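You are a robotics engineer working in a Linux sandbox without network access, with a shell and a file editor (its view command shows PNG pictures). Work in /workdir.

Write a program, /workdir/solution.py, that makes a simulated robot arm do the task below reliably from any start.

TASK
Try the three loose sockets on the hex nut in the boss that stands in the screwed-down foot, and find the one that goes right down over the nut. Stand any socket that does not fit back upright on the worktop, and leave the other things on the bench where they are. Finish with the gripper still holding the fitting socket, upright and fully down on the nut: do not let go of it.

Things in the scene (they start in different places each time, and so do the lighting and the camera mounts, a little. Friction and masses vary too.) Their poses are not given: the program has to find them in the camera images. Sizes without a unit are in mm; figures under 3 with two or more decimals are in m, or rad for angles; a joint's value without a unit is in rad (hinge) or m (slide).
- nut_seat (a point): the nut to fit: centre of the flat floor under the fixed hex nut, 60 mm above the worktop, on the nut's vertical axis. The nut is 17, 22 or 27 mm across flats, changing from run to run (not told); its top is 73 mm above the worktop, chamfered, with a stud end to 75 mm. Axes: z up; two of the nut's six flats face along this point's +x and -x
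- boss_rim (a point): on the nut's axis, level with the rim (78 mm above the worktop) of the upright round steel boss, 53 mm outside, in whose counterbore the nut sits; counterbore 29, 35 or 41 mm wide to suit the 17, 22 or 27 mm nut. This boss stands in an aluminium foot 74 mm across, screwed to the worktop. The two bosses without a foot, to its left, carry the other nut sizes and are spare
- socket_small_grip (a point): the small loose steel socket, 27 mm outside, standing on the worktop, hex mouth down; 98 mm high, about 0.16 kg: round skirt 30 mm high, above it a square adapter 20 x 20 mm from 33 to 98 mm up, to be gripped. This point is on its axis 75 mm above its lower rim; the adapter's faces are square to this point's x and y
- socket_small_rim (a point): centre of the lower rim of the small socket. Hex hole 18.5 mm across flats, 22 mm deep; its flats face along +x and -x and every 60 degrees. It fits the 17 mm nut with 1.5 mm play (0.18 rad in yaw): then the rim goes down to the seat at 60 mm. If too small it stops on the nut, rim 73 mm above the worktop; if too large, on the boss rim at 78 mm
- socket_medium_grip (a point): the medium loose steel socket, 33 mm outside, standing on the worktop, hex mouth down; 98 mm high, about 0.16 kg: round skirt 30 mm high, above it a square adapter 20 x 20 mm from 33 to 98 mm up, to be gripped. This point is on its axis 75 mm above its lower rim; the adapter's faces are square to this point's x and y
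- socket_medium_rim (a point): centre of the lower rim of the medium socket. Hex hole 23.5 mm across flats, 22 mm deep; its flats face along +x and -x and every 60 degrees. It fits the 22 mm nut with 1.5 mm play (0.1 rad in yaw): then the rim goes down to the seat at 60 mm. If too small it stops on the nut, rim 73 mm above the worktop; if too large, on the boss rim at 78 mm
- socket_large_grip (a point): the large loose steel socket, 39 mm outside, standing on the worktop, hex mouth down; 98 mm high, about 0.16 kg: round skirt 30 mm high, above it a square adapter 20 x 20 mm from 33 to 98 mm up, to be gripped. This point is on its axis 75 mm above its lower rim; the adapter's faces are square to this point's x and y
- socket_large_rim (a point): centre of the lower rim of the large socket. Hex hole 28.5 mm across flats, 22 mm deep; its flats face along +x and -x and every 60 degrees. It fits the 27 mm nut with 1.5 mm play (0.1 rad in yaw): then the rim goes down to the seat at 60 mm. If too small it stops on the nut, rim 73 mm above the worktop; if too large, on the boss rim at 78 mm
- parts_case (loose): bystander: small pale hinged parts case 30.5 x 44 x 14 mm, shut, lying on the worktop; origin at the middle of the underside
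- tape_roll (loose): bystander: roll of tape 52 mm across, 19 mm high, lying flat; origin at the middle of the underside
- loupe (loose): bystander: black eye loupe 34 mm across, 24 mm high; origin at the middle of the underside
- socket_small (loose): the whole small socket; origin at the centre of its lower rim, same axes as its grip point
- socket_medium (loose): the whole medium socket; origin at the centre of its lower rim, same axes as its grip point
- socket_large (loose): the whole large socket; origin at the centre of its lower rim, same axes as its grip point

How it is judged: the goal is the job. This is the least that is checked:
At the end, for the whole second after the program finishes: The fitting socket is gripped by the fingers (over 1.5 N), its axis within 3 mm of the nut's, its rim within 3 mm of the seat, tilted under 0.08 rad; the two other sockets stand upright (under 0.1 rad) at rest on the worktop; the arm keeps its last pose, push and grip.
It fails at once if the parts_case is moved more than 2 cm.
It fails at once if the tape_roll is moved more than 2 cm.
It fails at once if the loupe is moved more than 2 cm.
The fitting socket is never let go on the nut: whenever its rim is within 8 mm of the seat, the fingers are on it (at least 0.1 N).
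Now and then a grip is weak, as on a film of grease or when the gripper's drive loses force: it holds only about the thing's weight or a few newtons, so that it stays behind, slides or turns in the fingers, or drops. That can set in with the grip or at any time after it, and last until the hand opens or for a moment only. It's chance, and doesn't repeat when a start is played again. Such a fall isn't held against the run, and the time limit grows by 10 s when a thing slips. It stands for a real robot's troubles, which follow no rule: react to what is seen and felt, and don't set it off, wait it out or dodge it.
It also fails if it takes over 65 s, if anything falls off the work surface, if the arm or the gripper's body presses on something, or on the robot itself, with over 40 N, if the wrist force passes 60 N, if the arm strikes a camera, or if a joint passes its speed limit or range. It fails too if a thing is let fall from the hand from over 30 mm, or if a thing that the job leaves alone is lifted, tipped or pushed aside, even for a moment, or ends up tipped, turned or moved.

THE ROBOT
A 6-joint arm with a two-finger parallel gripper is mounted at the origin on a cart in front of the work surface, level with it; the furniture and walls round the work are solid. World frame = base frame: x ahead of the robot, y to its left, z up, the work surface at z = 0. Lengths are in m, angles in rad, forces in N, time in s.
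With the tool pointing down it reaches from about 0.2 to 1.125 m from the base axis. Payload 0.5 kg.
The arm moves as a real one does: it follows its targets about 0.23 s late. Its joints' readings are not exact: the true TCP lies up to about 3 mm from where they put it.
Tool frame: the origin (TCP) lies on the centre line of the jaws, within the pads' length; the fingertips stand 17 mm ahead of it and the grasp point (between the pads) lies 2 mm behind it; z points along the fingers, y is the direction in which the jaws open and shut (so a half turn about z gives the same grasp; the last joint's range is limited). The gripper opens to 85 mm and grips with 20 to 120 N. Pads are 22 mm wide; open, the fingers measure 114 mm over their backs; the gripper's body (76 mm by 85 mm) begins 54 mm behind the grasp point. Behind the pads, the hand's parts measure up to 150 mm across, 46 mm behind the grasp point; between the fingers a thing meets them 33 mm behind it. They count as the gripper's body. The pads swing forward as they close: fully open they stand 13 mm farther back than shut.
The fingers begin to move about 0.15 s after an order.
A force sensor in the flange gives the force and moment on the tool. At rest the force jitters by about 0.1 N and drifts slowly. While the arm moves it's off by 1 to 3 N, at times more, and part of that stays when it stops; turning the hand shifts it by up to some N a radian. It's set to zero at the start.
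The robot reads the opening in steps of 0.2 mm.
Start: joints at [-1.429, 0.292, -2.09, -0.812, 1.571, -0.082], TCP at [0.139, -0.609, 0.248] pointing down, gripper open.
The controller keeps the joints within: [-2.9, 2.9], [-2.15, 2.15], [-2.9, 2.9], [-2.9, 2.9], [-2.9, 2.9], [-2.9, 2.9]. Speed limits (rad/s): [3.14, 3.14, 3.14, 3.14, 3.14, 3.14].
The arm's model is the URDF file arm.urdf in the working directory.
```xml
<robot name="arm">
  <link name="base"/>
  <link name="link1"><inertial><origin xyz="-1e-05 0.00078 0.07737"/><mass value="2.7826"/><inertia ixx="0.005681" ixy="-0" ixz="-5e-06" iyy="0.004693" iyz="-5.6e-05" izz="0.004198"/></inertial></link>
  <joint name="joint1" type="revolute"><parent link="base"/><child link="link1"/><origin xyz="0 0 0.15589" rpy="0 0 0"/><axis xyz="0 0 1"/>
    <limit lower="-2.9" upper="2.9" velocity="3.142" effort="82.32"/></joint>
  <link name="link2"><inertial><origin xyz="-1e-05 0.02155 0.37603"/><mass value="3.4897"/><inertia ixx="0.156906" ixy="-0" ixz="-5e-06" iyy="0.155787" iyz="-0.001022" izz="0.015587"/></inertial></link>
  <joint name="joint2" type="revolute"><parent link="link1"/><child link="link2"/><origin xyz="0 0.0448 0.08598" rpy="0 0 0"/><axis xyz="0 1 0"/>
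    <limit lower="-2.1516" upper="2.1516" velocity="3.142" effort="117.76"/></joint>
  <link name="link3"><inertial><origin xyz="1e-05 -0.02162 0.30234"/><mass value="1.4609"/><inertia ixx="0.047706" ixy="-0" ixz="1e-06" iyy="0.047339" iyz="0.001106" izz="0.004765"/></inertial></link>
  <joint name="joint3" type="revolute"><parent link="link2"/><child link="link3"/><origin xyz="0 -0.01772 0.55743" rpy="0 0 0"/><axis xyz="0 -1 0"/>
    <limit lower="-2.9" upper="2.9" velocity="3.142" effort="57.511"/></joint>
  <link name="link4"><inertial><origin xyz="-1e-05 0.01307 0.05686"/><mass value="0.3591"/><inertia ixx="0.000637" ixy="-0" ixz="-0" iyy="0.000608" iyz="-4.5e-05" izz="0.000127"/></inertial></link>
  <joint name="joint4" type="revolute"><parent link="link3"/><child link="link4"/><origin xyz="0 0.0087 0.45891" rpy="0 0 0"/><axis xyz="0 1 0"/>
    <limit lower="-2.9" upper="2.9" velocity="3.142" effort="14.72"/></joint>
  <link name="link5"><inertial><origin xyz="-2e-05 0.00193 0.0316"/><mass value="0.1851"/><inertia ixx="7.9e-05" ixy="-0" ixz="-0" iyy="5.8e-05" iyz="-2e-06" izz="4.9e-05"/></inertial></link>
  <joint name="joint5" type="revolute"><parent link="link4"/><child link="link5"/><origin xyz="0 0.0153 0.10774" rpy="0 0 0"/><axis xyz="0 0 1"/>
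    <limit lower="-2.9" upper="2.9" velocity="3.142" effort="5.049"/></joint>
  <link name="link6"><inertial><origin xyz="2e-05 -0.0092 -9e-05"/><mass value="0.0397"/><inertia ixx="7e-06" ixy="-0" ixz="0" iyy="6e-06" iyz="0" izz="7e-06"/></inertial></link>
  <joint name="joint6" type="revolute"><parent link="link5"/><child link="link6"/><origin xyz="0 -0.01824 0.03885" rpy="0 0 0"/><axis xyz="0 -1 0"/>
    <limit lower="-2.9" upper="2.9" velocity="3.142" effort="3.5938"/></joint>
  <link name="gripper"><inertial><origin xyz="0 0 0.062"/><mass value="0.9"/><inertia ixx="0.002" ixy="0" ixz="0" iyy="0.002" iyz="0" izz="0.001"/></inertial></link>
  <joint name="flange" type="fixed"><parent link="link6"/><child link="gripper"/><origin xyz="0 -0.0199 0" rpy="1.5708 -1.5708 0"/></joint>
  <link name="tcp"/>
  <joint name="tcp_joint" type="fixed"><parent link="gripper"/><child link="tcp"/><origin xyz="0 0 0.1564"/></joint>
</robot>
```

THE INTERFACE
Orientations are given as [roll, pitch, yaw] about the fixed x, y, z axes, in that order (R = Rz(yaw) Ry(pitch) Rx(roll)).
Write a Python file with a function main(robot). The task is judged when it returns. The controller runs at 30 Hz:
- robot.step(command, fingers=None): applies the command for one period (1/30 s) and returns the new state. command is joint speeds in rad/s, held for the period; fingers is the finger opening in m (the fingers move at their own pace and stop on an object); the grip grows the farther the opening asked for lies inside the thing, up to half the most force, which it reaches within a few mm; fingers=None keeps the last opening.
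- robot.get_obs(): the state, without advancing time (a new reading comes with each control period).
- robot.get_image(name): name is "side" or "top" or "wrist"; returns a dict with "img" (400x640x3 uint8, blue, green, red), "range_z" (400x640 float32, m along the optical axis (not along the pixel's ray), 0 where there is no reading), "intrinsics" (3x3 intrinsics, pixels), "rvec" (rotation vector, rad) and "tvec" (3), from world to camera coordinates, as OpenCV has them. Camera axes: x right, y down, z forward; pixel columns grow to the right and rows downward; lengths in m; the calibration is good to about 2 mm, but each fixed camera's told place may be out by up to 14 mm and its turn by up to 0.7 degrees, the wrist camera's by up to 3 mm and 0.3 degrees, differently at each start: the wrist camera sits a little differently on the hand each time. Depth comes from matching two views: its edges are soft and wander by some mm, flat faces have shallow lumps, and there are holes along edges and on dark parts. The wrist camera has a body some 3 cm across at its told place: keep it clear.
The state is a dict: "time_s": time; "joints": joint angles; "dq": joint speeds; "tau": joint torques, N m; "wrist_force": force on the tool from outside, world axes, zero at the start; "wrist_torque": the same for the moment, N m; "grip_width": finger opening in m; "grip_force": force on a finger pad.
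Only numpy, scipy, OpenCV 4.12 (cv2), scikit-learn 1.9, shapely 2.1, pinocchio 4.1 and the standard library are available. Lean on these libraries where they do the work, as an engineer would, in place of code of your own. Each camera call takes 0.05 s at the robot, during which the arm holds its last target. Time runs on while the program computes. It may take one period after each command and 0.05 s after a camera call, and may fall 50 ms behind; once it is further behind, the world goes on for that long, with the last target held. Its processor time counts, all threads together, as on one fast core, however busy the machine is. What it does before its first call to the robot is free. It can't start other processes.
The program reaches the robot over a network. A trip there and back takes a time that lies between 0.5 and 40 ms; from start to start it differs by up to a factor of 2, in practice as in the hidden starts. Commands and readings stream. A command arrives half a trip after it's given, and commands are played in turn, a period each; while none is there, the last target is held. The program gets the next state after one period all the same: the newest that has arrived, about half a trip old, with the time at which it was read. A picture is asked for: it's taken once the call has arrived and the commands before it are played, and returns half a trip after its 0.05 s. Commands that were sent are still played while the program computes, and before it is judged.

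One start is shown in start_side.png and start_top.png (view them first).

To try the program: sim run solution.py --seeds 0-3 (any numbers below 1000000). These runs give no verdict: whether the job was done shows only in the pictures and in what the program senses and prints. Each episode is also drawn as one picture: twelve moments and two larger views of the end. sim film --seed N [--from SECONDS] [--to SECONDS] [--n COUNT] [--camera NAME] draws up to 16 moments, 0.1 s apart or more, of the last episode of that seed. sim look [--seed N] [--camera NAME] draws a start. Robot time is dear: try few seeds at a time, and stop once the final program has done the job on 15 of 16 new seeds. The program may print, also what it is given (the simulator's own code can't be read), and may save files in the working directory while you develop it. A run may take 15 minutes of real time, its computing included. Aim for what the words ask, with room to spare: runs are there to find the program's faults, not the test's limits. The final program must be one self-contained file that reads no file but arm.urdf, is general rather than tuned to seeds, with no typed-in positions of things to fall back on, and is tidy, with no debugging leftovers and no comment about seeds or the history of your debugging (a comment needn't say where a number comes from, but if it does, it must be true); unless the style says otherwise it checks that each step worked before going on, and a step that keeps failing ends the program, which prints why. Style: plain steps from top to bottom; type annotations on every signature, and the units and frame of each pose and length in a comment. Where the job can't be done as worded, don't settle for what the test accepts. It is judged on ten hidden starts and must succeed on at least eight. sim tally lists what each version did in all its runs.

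View /workdir/start_side.png

View /workdir/start_top.png

```bash
cd /workdir; ls -la; sim --help; sim run --help; sim look --help; sim film --help; nproc; python3 -V
```

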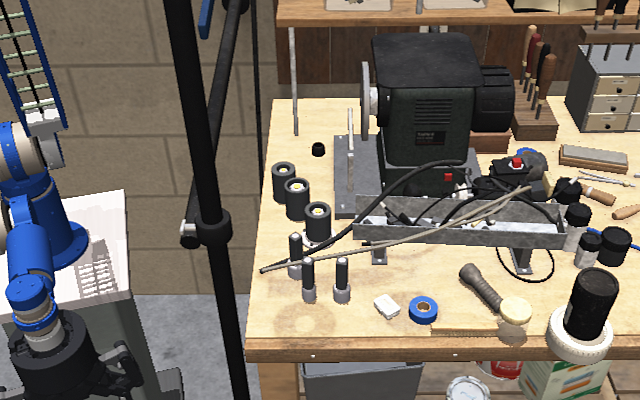

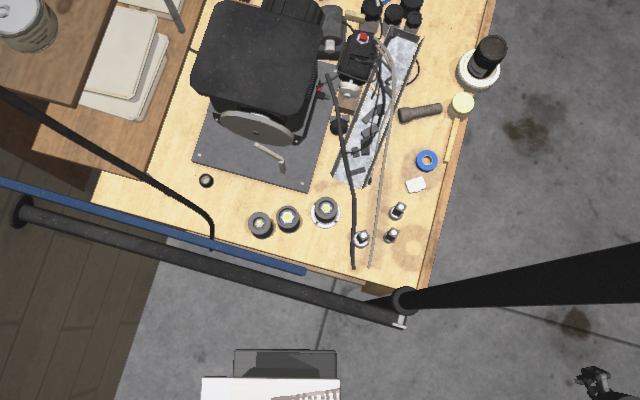

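```text
total 768
drwxr-xr-x  3 agent agent   4096 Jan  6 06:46 .
drwxr-xr-x 23 root  root    4096 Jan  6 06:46 ..
-rw-r--r--  1 agent agent   3021 Jan  1  1970 arm.urdf
drwxr-xr-x  2 agent agent   4096 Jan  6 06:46 pics
-rw-r--r--  1 agent agent 398505 Jan  1  1970 start_side.png
-rw-r--r--  1 agent agent 368273 Jan  1  1970 start_top.png
usage: sim [-h] {run,look,film,tally} ...

positional arguments:
  {run,look,film,tally}

options:
  -h, --help            show this help message and exit
usage: sim run [-h] [--seeds SEEDS] [--film] program

positional arguments:
  program

options:
  -h, --help     show this help message and exit
  --seeds SEEDS
  --film
usage: sim look [-h] [--seed SEED] [--camera CAMERA]

options:
  -h, --help       show this help message and exit
  --seed SEED
  --camera CAMERA
usage: sim film [-h] [--seed SEED] [--from START] [--to STOP] [--n N]
                [--camera CAMERA]

options:
  -h, --help       show this help message and exit
  --seed SEED
  --from START
  --to STOP
  --n N
  --camera CAMERA
4
Python 3.13.15
```

```bash
cd /workdir; ls pics; mkdir -p d; cat > grab.py <<'E'
import numpy as np, pickle, time, os
def main(robot):
    o=robot.get_obs(); print(o)
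    D={n:robot.get_image(n) for n in ("side","top","wrist")}
    D['obs']=o
    k=len([f for f in os.listdir('d') if f.startswith('g')])
    pickle.dump(D,open(f'd/g{k}.pkl','wb'))
    print(k, robot.get_obs()['time_s'])
E
sim run grab.py --seeds 0-3; ls d pics; sim look --seed 1
```

```text
seed 0: ran (1.46 s)
  peaks (forces smoothed over 0.04 s; joint_speed as a share of its limit): {'wrist_N': 0.15, 'joint_speed': 0.0}
  printed:
    {'time_s': 0.0, 'joints': array([-1.42881891,  0.29267644, -2.0916123 , -0.81105599,  1.57080007,
           -0.08184946]), 'dq': array([ 4.11473027e-04,  5.50960268e-05, -1.64357546e-03, -6.15007362e-04,
           -1.39619827e-03,  2.08847109e-04]), 'tau': array([ 1.64852301e-02, -2.27624960e+01,  1.32843994e+01, -1.77922368e+00,
           -3.58109115e-03,  8.02778276e-03]), 'wrist_force': array([0., 0., 0.]), 'wrist_torque': array([-6.11647058e-05, -8.60606952e-04,  5.20590095e-04]), 'grip_force': 0.0, 'grip_width': 0.085376}
    0 0.1583
seed 1: ran (1.46 s)
  peaks (forces smoothed over 0.04 s; joint_speed as a share of its limit): {'wrist_N': 0.15, 'joint_speed': 0.0}
  printed:
    {'time_s': 0.0, 'joints': array([-1.42879598,  0.29269746, -2.09164429, -0.81107882,  1.57080655,
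           -0.08178879]), 'dq': array([-9.77777754e-05,  4.14082326e-04, -1.53496104e-03, -3.39165631e-04,
            2.08877523e-05,  8.51404675e-04]), 'tau': array([ 2.08378617e-02, -2.27888164e+01,  1.32943336e+01, -1.77624287e+00,
            1.85989508e-02,  1.86905398e-02]), 'wrist_force': array([0., 0., 0.]), 'wrist_torque': array([0.00997492, 0.00664957, 0.00375866]), 'grip_force': 0.0, 'grip_width': 0.085376}
    3 0.1583
seed 2: ran (1.45 s)
  peaks (forces smoothed over 0.04 s; joint_speed as a share of its limit): {'wrist_N': 0.15, 'joint_speed': 0.0}
  printed:
    {'time_s': 0.0, 'joints': array([-1.4287651 ,  0.29269824, -2.09162954, -0.81105813,  1.57078159,
           -0.08177039]), 'dq': array([-1.89611764e-04, -4.57003114e-05, -4.37806836e-04, -4.28150552e-05,
           -3.35940862e-04, -3.32645200e-04]), 'tau': array([ 1.65573360e-02, -2.28065092e+01,  1.32836150e+01, -1.77962382e+00,
           -1.75981215e-03, -1.44592937e-02]), 'wrist_force': array([0., 0., 0.]), 'wrist_torque': array([-0.00015313,  0.00144914,  0.00109279]), 'grip_force': 0.0, 'grip_width': 0.085376}
    1 0.15
seed 3: ran (1.46 s)
  peaks (forces smoothed over 0.04 s; joint_speed as a share of its limit): {'wrist_N': 0.15, 'joint_speed': 0.0}
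  printed:
    {'time_s': 0.0, 'joints': array([-1.42878735,  0.29269412, -2.09165245, -0.81106074,  1.57083742,
           -0.08180087]), 'dq': array([-0.00031089,  0.00065221, -0.00082552,  0.00010378, -0.00092764,
           -0.00015971]), 'tau': array([-2.42050791e-04, -2.28362349e+01,  1.32790931e+01, -1.75710529e+00,
            7.71183163e-03, -2.87933574e-03]), 'wrist_force': array([0., 0., 0.]), 'wrist_torque': array([-0.0078527 ,  0.00122995,  0.00598631]), 'grip_force': 0.0, 'grip_width': 0.085376}
    2 0.1583
4 run
d:
g0.pkl
g1.pkl
g2.pkl
g3.pkl

pics:
picture: /workdir/pics/look_1.png
```

View /workdir/pics/look_1.png

```bash
cd /workdir; cat > ut.py <<'E'
import numpy as np, cv2, pickle
np.set_printoptions(precision=4,suppress=True,linewidth=160)
def cloud(f):
    K=np.array(f['intrinsics']);z=f['range_z'];v,u=np.mgrid[:400,:640]
    P=np.stack([(u-K[0,2])/K[0,0]*z,(v-K[1,2])/K[1,1]*z,z],-1)
    R=cv2.Rodrigues(np.array(f['rvec'],float))[0]
    return (P-np.ravel(f['tvec']))@R, z>0
def campose(f):
    R=cv2.Rodrigues(np.array(f['rvec'],float))[0];return R.T,-R.T@np.ravel(f['tvec'])
def hmap(fs,x0,x1,y0,y1,res,zmin,zmax,color=False):
    H=np.full((int((x1-x0)/res),int((y1-y0)/res)),-9.);C=np.zeros(H.shape+(3,),np.uint8)
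    for f in fs:
        P,m=cloud(f);c=f['img'][m];P=P[m]
        k=(P[:,2]<zmax)&(P[:,2]>zmin);P=P[k];c=c[k];o=np.argsort(P[:,2]);P=P[o];c=c[o]
        i=((x1-P[:,0])/res).astype(int);j=((y1-P[:,1])/res).astype(int)
        k=(i>=0)&(j>=0)&(i<H.shape[0])&(j<H.shape[1])
        np.maximum.at(H,(i[k],j[k]),P[k,2]);C[i[k],j[k]]=c[k]
    if color: return C
    im=cv2.applyColorMap((np.clip((H-zmin)/(zmax-zmin),0,1)*255).astype(np.uint8),cv2.COLORMAP_TURBO);im[H<-8]=0
    return im
E
python3 -c "
from ut import *
rows=[]
for k in range(4):
    D=pickle.load(open(f'd/g{k}.pkl','rb'))
    for n in ('side','top','wrist'): print(n,campose(D[n])[1],campose(D[n])[0].ravel(),np.ravel(D[n]['intrinsics'])[[0,2,4,5]])
    rows.append(np.hstack([D[n]['img'] for n in ('side','top','wrist')]))
cv2.imwrite('a.png',np.vstack(rows))
D=pickle.load(open('d/g0.pkl','rb'))
a=hmap([D['side'],D['top']],-.2,1.2,-.9,.5,.004,-.02,1.0);b=hmap([D['side'],D['top']],.3,1.0,-.5,.2,.002,-.02,.3)
im=np.hstack([a,b]);cv2.imwrite('b.png',cv2.resize(im,None,fx=2.5,fy=2.5,interpolation=0))
"
```

View /workdir/a.png

View /workdir/b.png

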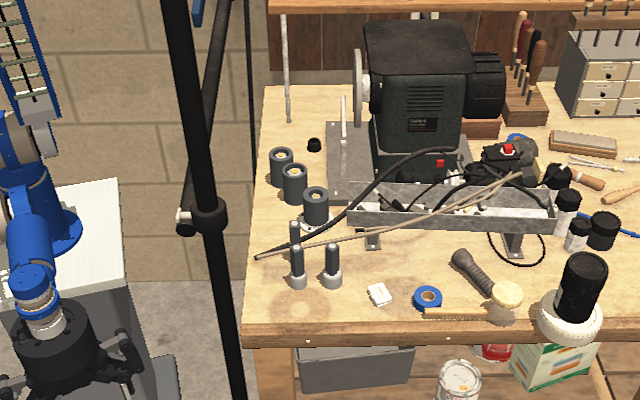

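```text
side [ 0.281  -1.0892  0.8999] [ 0.9555 -0.2044  0.2126 -0.2939 -0.5986  0.7452 -0.0251 -0.7745 -0.6321] [649.9497 324.0548 649.9497 199.6727]
top [ 0.3242 -0.0878  1.3662] [-0.0103 -0.9799  0.199  -0.9999  0.01   -0.0024  0.0004 -0.199  -0.98  ] [579.9191 311.2897 579.9191 195.3555]
wrist [ 0.1425 -0.6741  0.3719] [-0.9752 -0.2139 -0.0571 -0.2214  0.9418  0.253  -0.0004  0.2593 -0.9658] [411.3268 322.117  411.3268 192.4387]
side [ 0.3061 -1.0852  0.9206] [ 0.9598 -0.1823  0.2134 -0.2805 -0.5956  0.7527 -0.0102 -0.7823 -0.6228] [649.9497 324.0548 649.9497 199.6727]
top [ 0.3074 -0.1068  1.3932] [-0.0302 -0.9797  0.198  -0.9995  0.0317  0.0045 -0.0107 -0.1978 -0.9802] [579.9191 311.2897 579.9191 195.3555]
wrist [ 0.1425 -0.6741  0.3718] [-0.9752 -0.2139 -0.0571 -0.2214  0.9418  0.2531 -0.0004  0.2594 -0.9658] [411.3268 322.117  411.3268 192.4387]
side [ 0.2804 -1.0841  0.9187] [ 0.9619 -0.1549  0.2255 -0.2722 -0.6232  0.7332  0.027  -0.7666 -0.6416] [649.9497 324.0548 649.9497 199.6727]
top [ 0.3217 -0.1067  1.3864] [-0.012  -0.9832  0.1823 -0.9999  0.0119 -0.0016 -0.0006 -0.1824 -0.9832] [579.9191 311.2897 579.9191 195.3555]
wrist [ 0.1425 -0.6741  0.3719] [-0.9752 -0.2139 -0.0571 -0.2214  0.9418  0.253  -0.0004  0.2593 -0.9658] [411.3268 322.117  411.3268 192.4387]
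side [ 0.2988 -1.0851  0.9241] [ 0.9604 -0.1914  0.2025 -0.2784 -0.6309  0.7242 -0.0109 -0.7519 -0.6592] [649.9497 324.0548 649.9497 199.6727]
top [ 0.3141 -0.0954  1.3554] [-0.0187 -0.9843  0.1757 -0.9998  0.0188 -0.0014 -0.0019 -0.1757 -0.9844] [579.9191 311.2897 579.9191 195.3555]
wrist [ 0.1425 -0.6741  0.3718] [-0.9752 -0.2139 -0.0571 -0.2214  0.9418  0.2531 -0.0004  0.2594 -0.9658] [411.3268 322.117  411.3268 192.4387]
```

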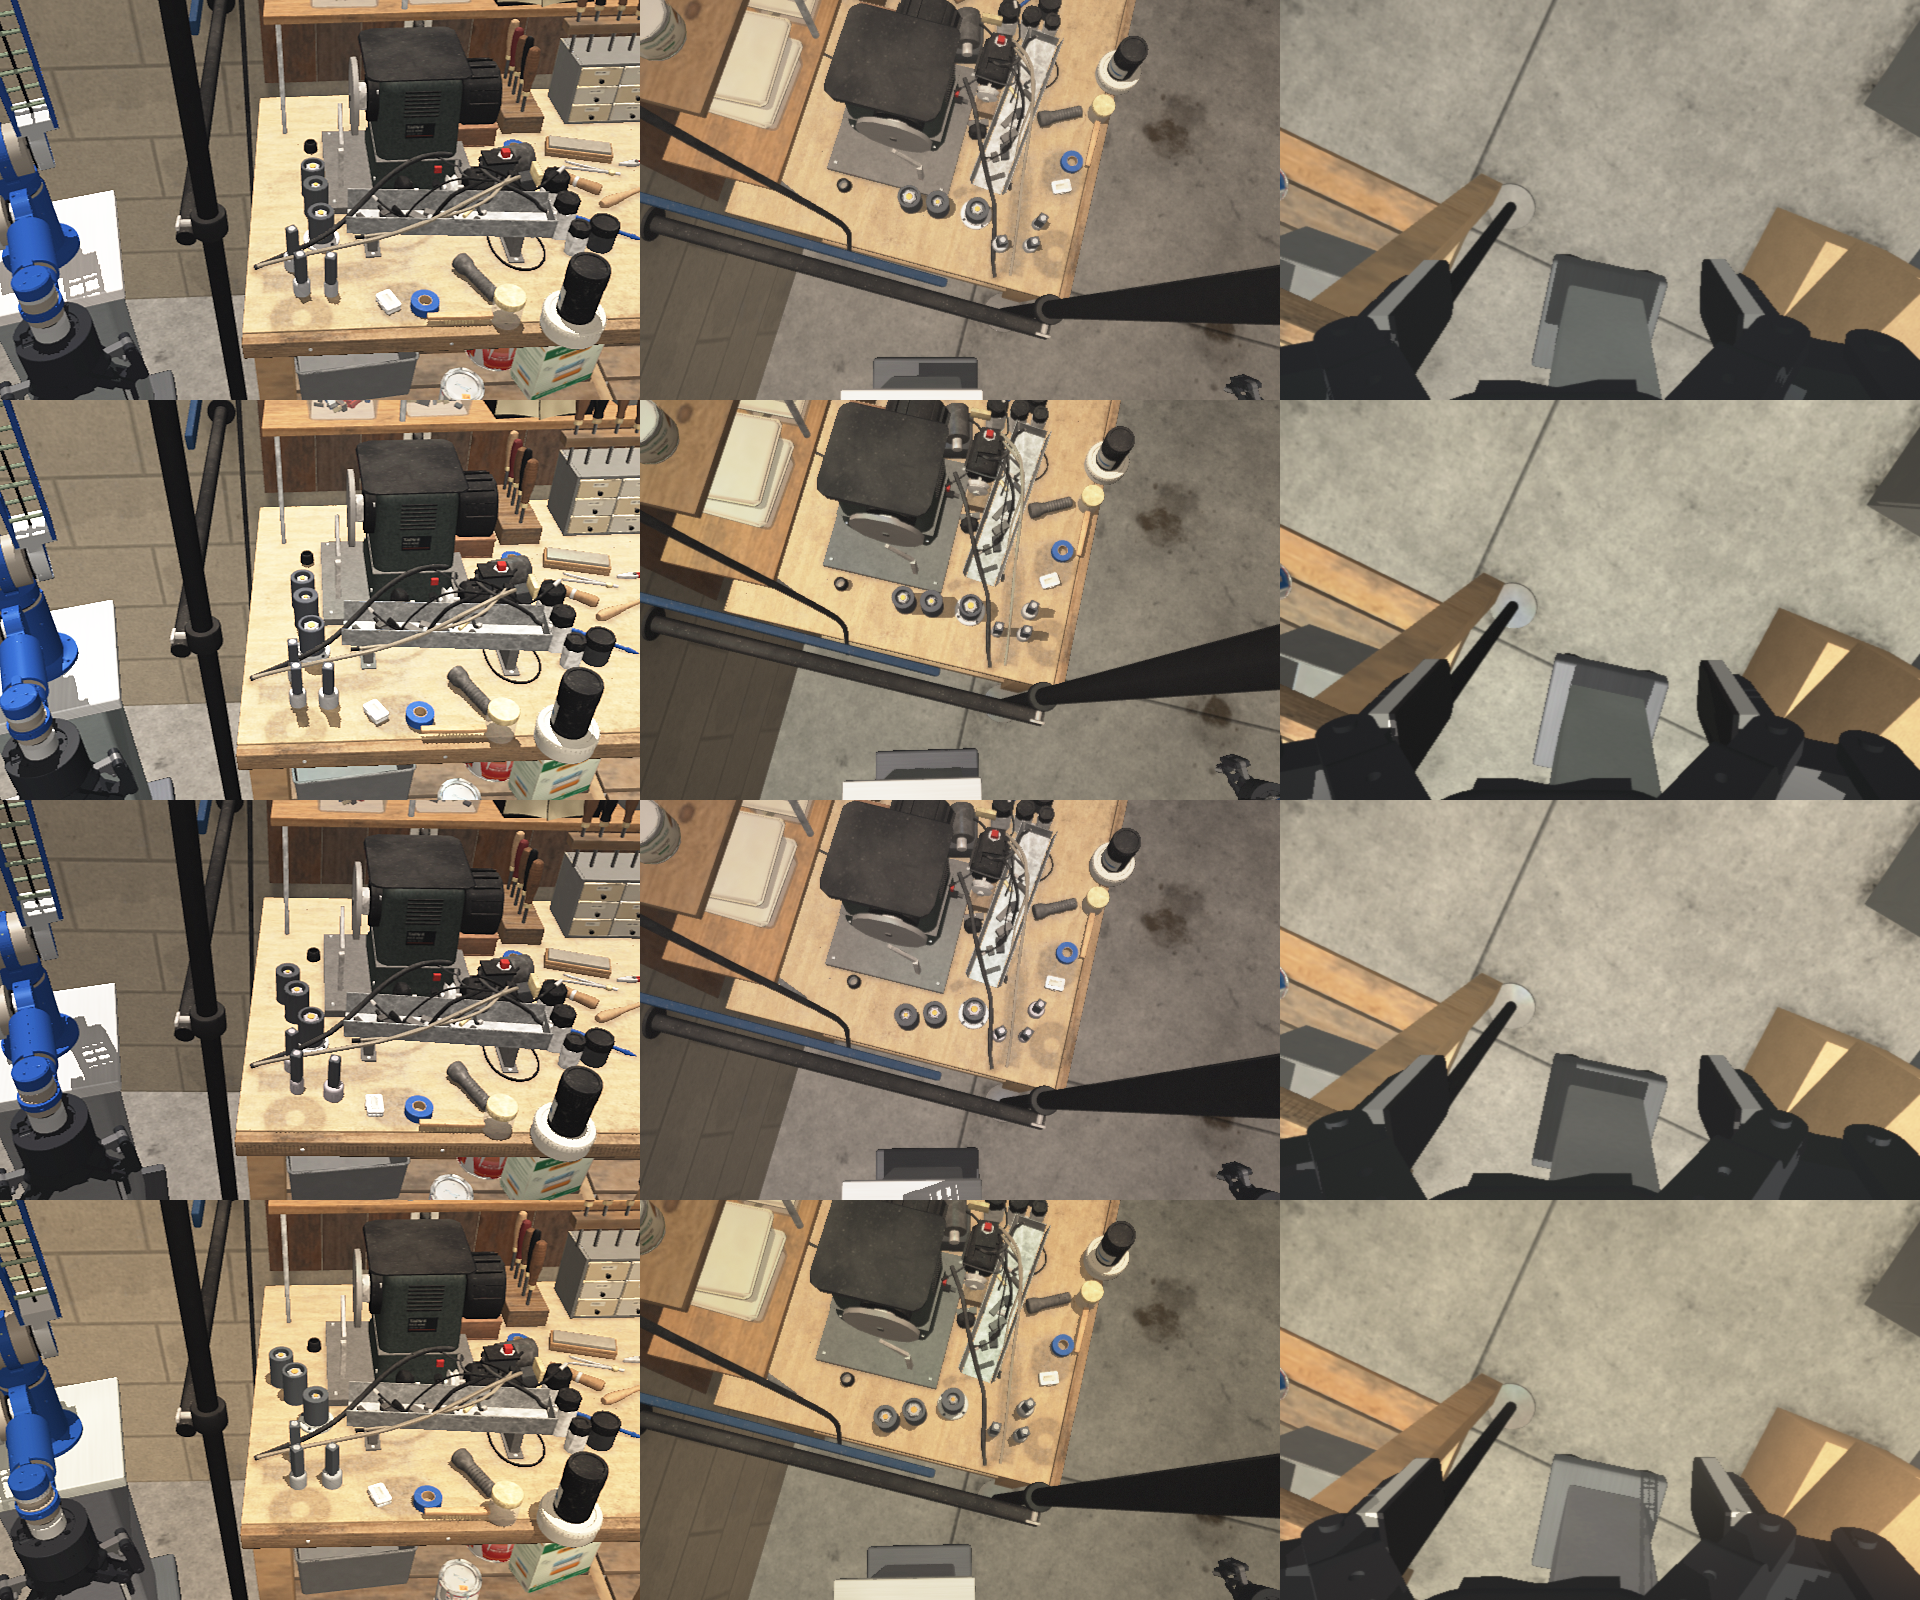

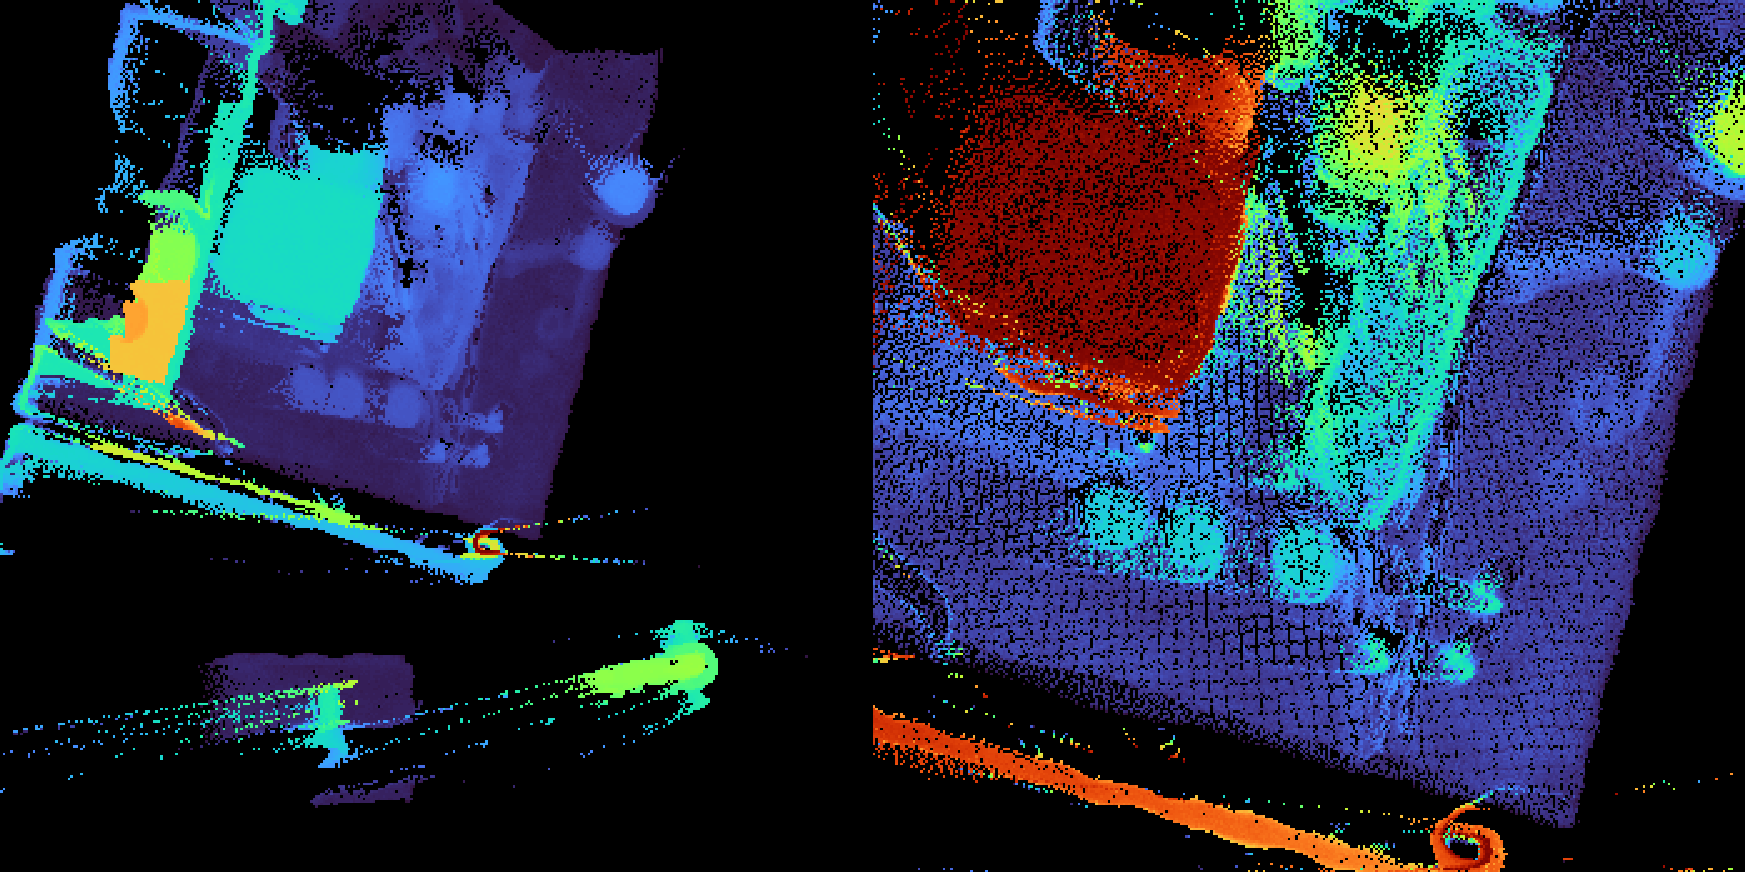

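```bash
cd /workdir; python3 -c "
from ut import *
ims=[]
for k in range(4):
  D=pickle.load(open(f'd/g{k}.pkl','rb'))
  for n in ('side','top'):
    P,m=cloud(D[n]);P=P[m]
    for z0 in (0.05,.35,.55,.75,.95):
        q=P[(abs(P[:,2]-z0)<.03)&(np.hypot(P[:,0]-.32,P[:,1]+.27)<.05)]
        if len(q)>10: print(k,n,z0,len(q),np.percentile(q[:,:2],[5,50,95],axis=0).T.ravel())
D=pickle.load(open('d/g0.pkl','rb'))
# elevation views in the bench frame
a=np.radians(-14.5);R=np.array([[np.cos(a),np.sin(a),0],[-np.sin(a),np.cos(a),0],[0,0,1]])
A=np.full((700,700,3),255,np.uint8);B=A.copy()
for n in ('side','top'):
    P,m=cloud(D[n]);c=D[n]['img'][m];P=P[m]@R.T
    k=(P[:,0]>.25)&(P[:,0]<.62)&(P[:,2]>-.05)&(P[:,2]<1.3)&(abs(P[:,1])<.69)
    i=((1.3-P[k,2])/.002).astype(int);A[i,((.7-P[k,1])/.002).astype(int)]=c[k]
    k=(P[:,0]>-.2)&(P[:,0]<1.19)&(P[:,2]>-.05)&(P[:,2]<1.3)&(P[:,1]<.3)&(P[:,1]>-.3)
    i=((1.3-P[k,2])/.002).astype(int);B[i,((P[k,0]+.2)/.002).astype(int)]=c[k]
for I in (A,B):
  for t in range(0,700,50): I[t,::4]=(0,0,255);I[::4,t]=(0,0,255)
cv2.imwrite('a.png',np.hstack([A,B]))
cv2.imwrite('b.png',np.hstack([cv2.resize(D['side']['img'][130:340,220:430],None,fx=4,fy=4,interpolation=2),cv2.resize(D['top']['img'][100:310,230:440],None,fx=4,fy=4,interpolation=2)]))
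"; sim look --seed 0 --camera foo
```

View /workdir/a.png

View /workdir/b.png

```text
0 side 0.05 334 [ 0.3078  0.3177  0.3322 -0.2911 -0.286  -0.2632]
0 side 0.35 364 [ 0.3106  0.3186  0.3306 -0.2939 -0.2898 -0.262 ]
0 side 0.55 843 [ 0.3119  0.3219  0.334  -0.2942 -0.2906 -0.2654]
0 top 0.05 26 [ 0.3168  0.3293  0.3635 -0.2898 -0.261  -0.2591]
0 top 0.35 62 [ 0.3157  0.3235  0.3415 -0.2724 -0.2602 -0.2559]
0 top 0.55 127 [ 0.3184  0.3318  0.3408 -0.2703 -0.262  -0.2607]
0 top 0.75 414 [ 0.3193  0.3307  0.3424 -0.2763 -0.2636 -0.2621]
0 top 0.95 1591 [ 0.3177  0.331   0.3453 -0.2719 -0.2618 -0.2593]
1 side 0.05 296 [ 0.3263  0.3359  0.3467 -0.2832 -0.279  -0.2508]
1 side 0.35 519 [ 0.3177  0.3337  0.3468 -0.2875 -0.2832 -0.2444]
1 side 0.55 769 [ 0.3184  0.3309  0.3429 -0.2886 -0.2849 -0.249 ]
1 top 0.35 69 [ 0.3184  0.3277  0.3399 -0.2751 -0.262  -0.2597]
1 top 0.55 71 [ 0.3213  0.3305  0.3397 -0.2839 -0.2619 -0.2603]
1 top 0.75 318 [ 0.3185  0.3301  0.3422 -0.273  -0.262  -0.2599]
1 top 0.95 969 [ 0.3182  0.3299  0.3423 -0.2702 -0.2632 -0.2619]
2 side 0.05 241 [ 0.3238  0.3335  0.3428 -0.2934 -0.2892 -0.2698]
2 side 0.35 624 [ 0.3203  0.3314  0.3466 -0.2899 -0.286  -0.2593]
2 side 0.55 844 [ 0.3195  0.3316  0.346  -0.2901 -0.2863 -0.2578]
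2 top 0.05 35 [ 0.3122  0.3218  0.3352 -0.2777 -0.2691 -0.2354]
2 top 0.35 55 [ 0.3125  0.3247  0.3376 -0.2798 -0.2712 -0.269 ]
2 top 0.55 129 [ 0.3174  0.3268  0.3375 -0.2789 -0.2695 -0.268 ]
2 top 0.75 298 [ 0.3161  0.3259  0.3392 -0.2834 -0.2681 -0.2659]
2 top 0.95 830 [ 0.3141  0.3294  0.3424 -0.2783 -0.2667 -0.265 ]
3 side 0.05 278 [ 0.3165  0.3277  0.3378 -0.3061 -0.3017 -0.2701]
3 side 0.35 419 [ 0.3192  0.3303  0.344  -0.3085 -0.3044 -0.2756]
3 side 0.55 891 [ 0.3181  0.3287  0.3428 -0.3065 -0.3025 -0.2673]
3 top 0.05 24 [ 0.3044  0.3087  0.3573 -0.3054 -0.2474 -0.2427]
3 top 0.35 116 [ 0.3024  0.3178  0.3295 -0.2577 -0.2486 -0.2464]
3 top 0.55 147 [ 0.303   0.3123  0.3282 -0.2601 -0.2505 -0.2482]
3 top 0.75 275 [ 0.3031  0.3121  0.3285 -0.2658 -0.253  -0.2494]
3 top 0.95 1198 [ 0.3053  0.3179  0.3314 -0.2646 -0.2528 -0.2509]
refused: cameras: side, top, wrist
```

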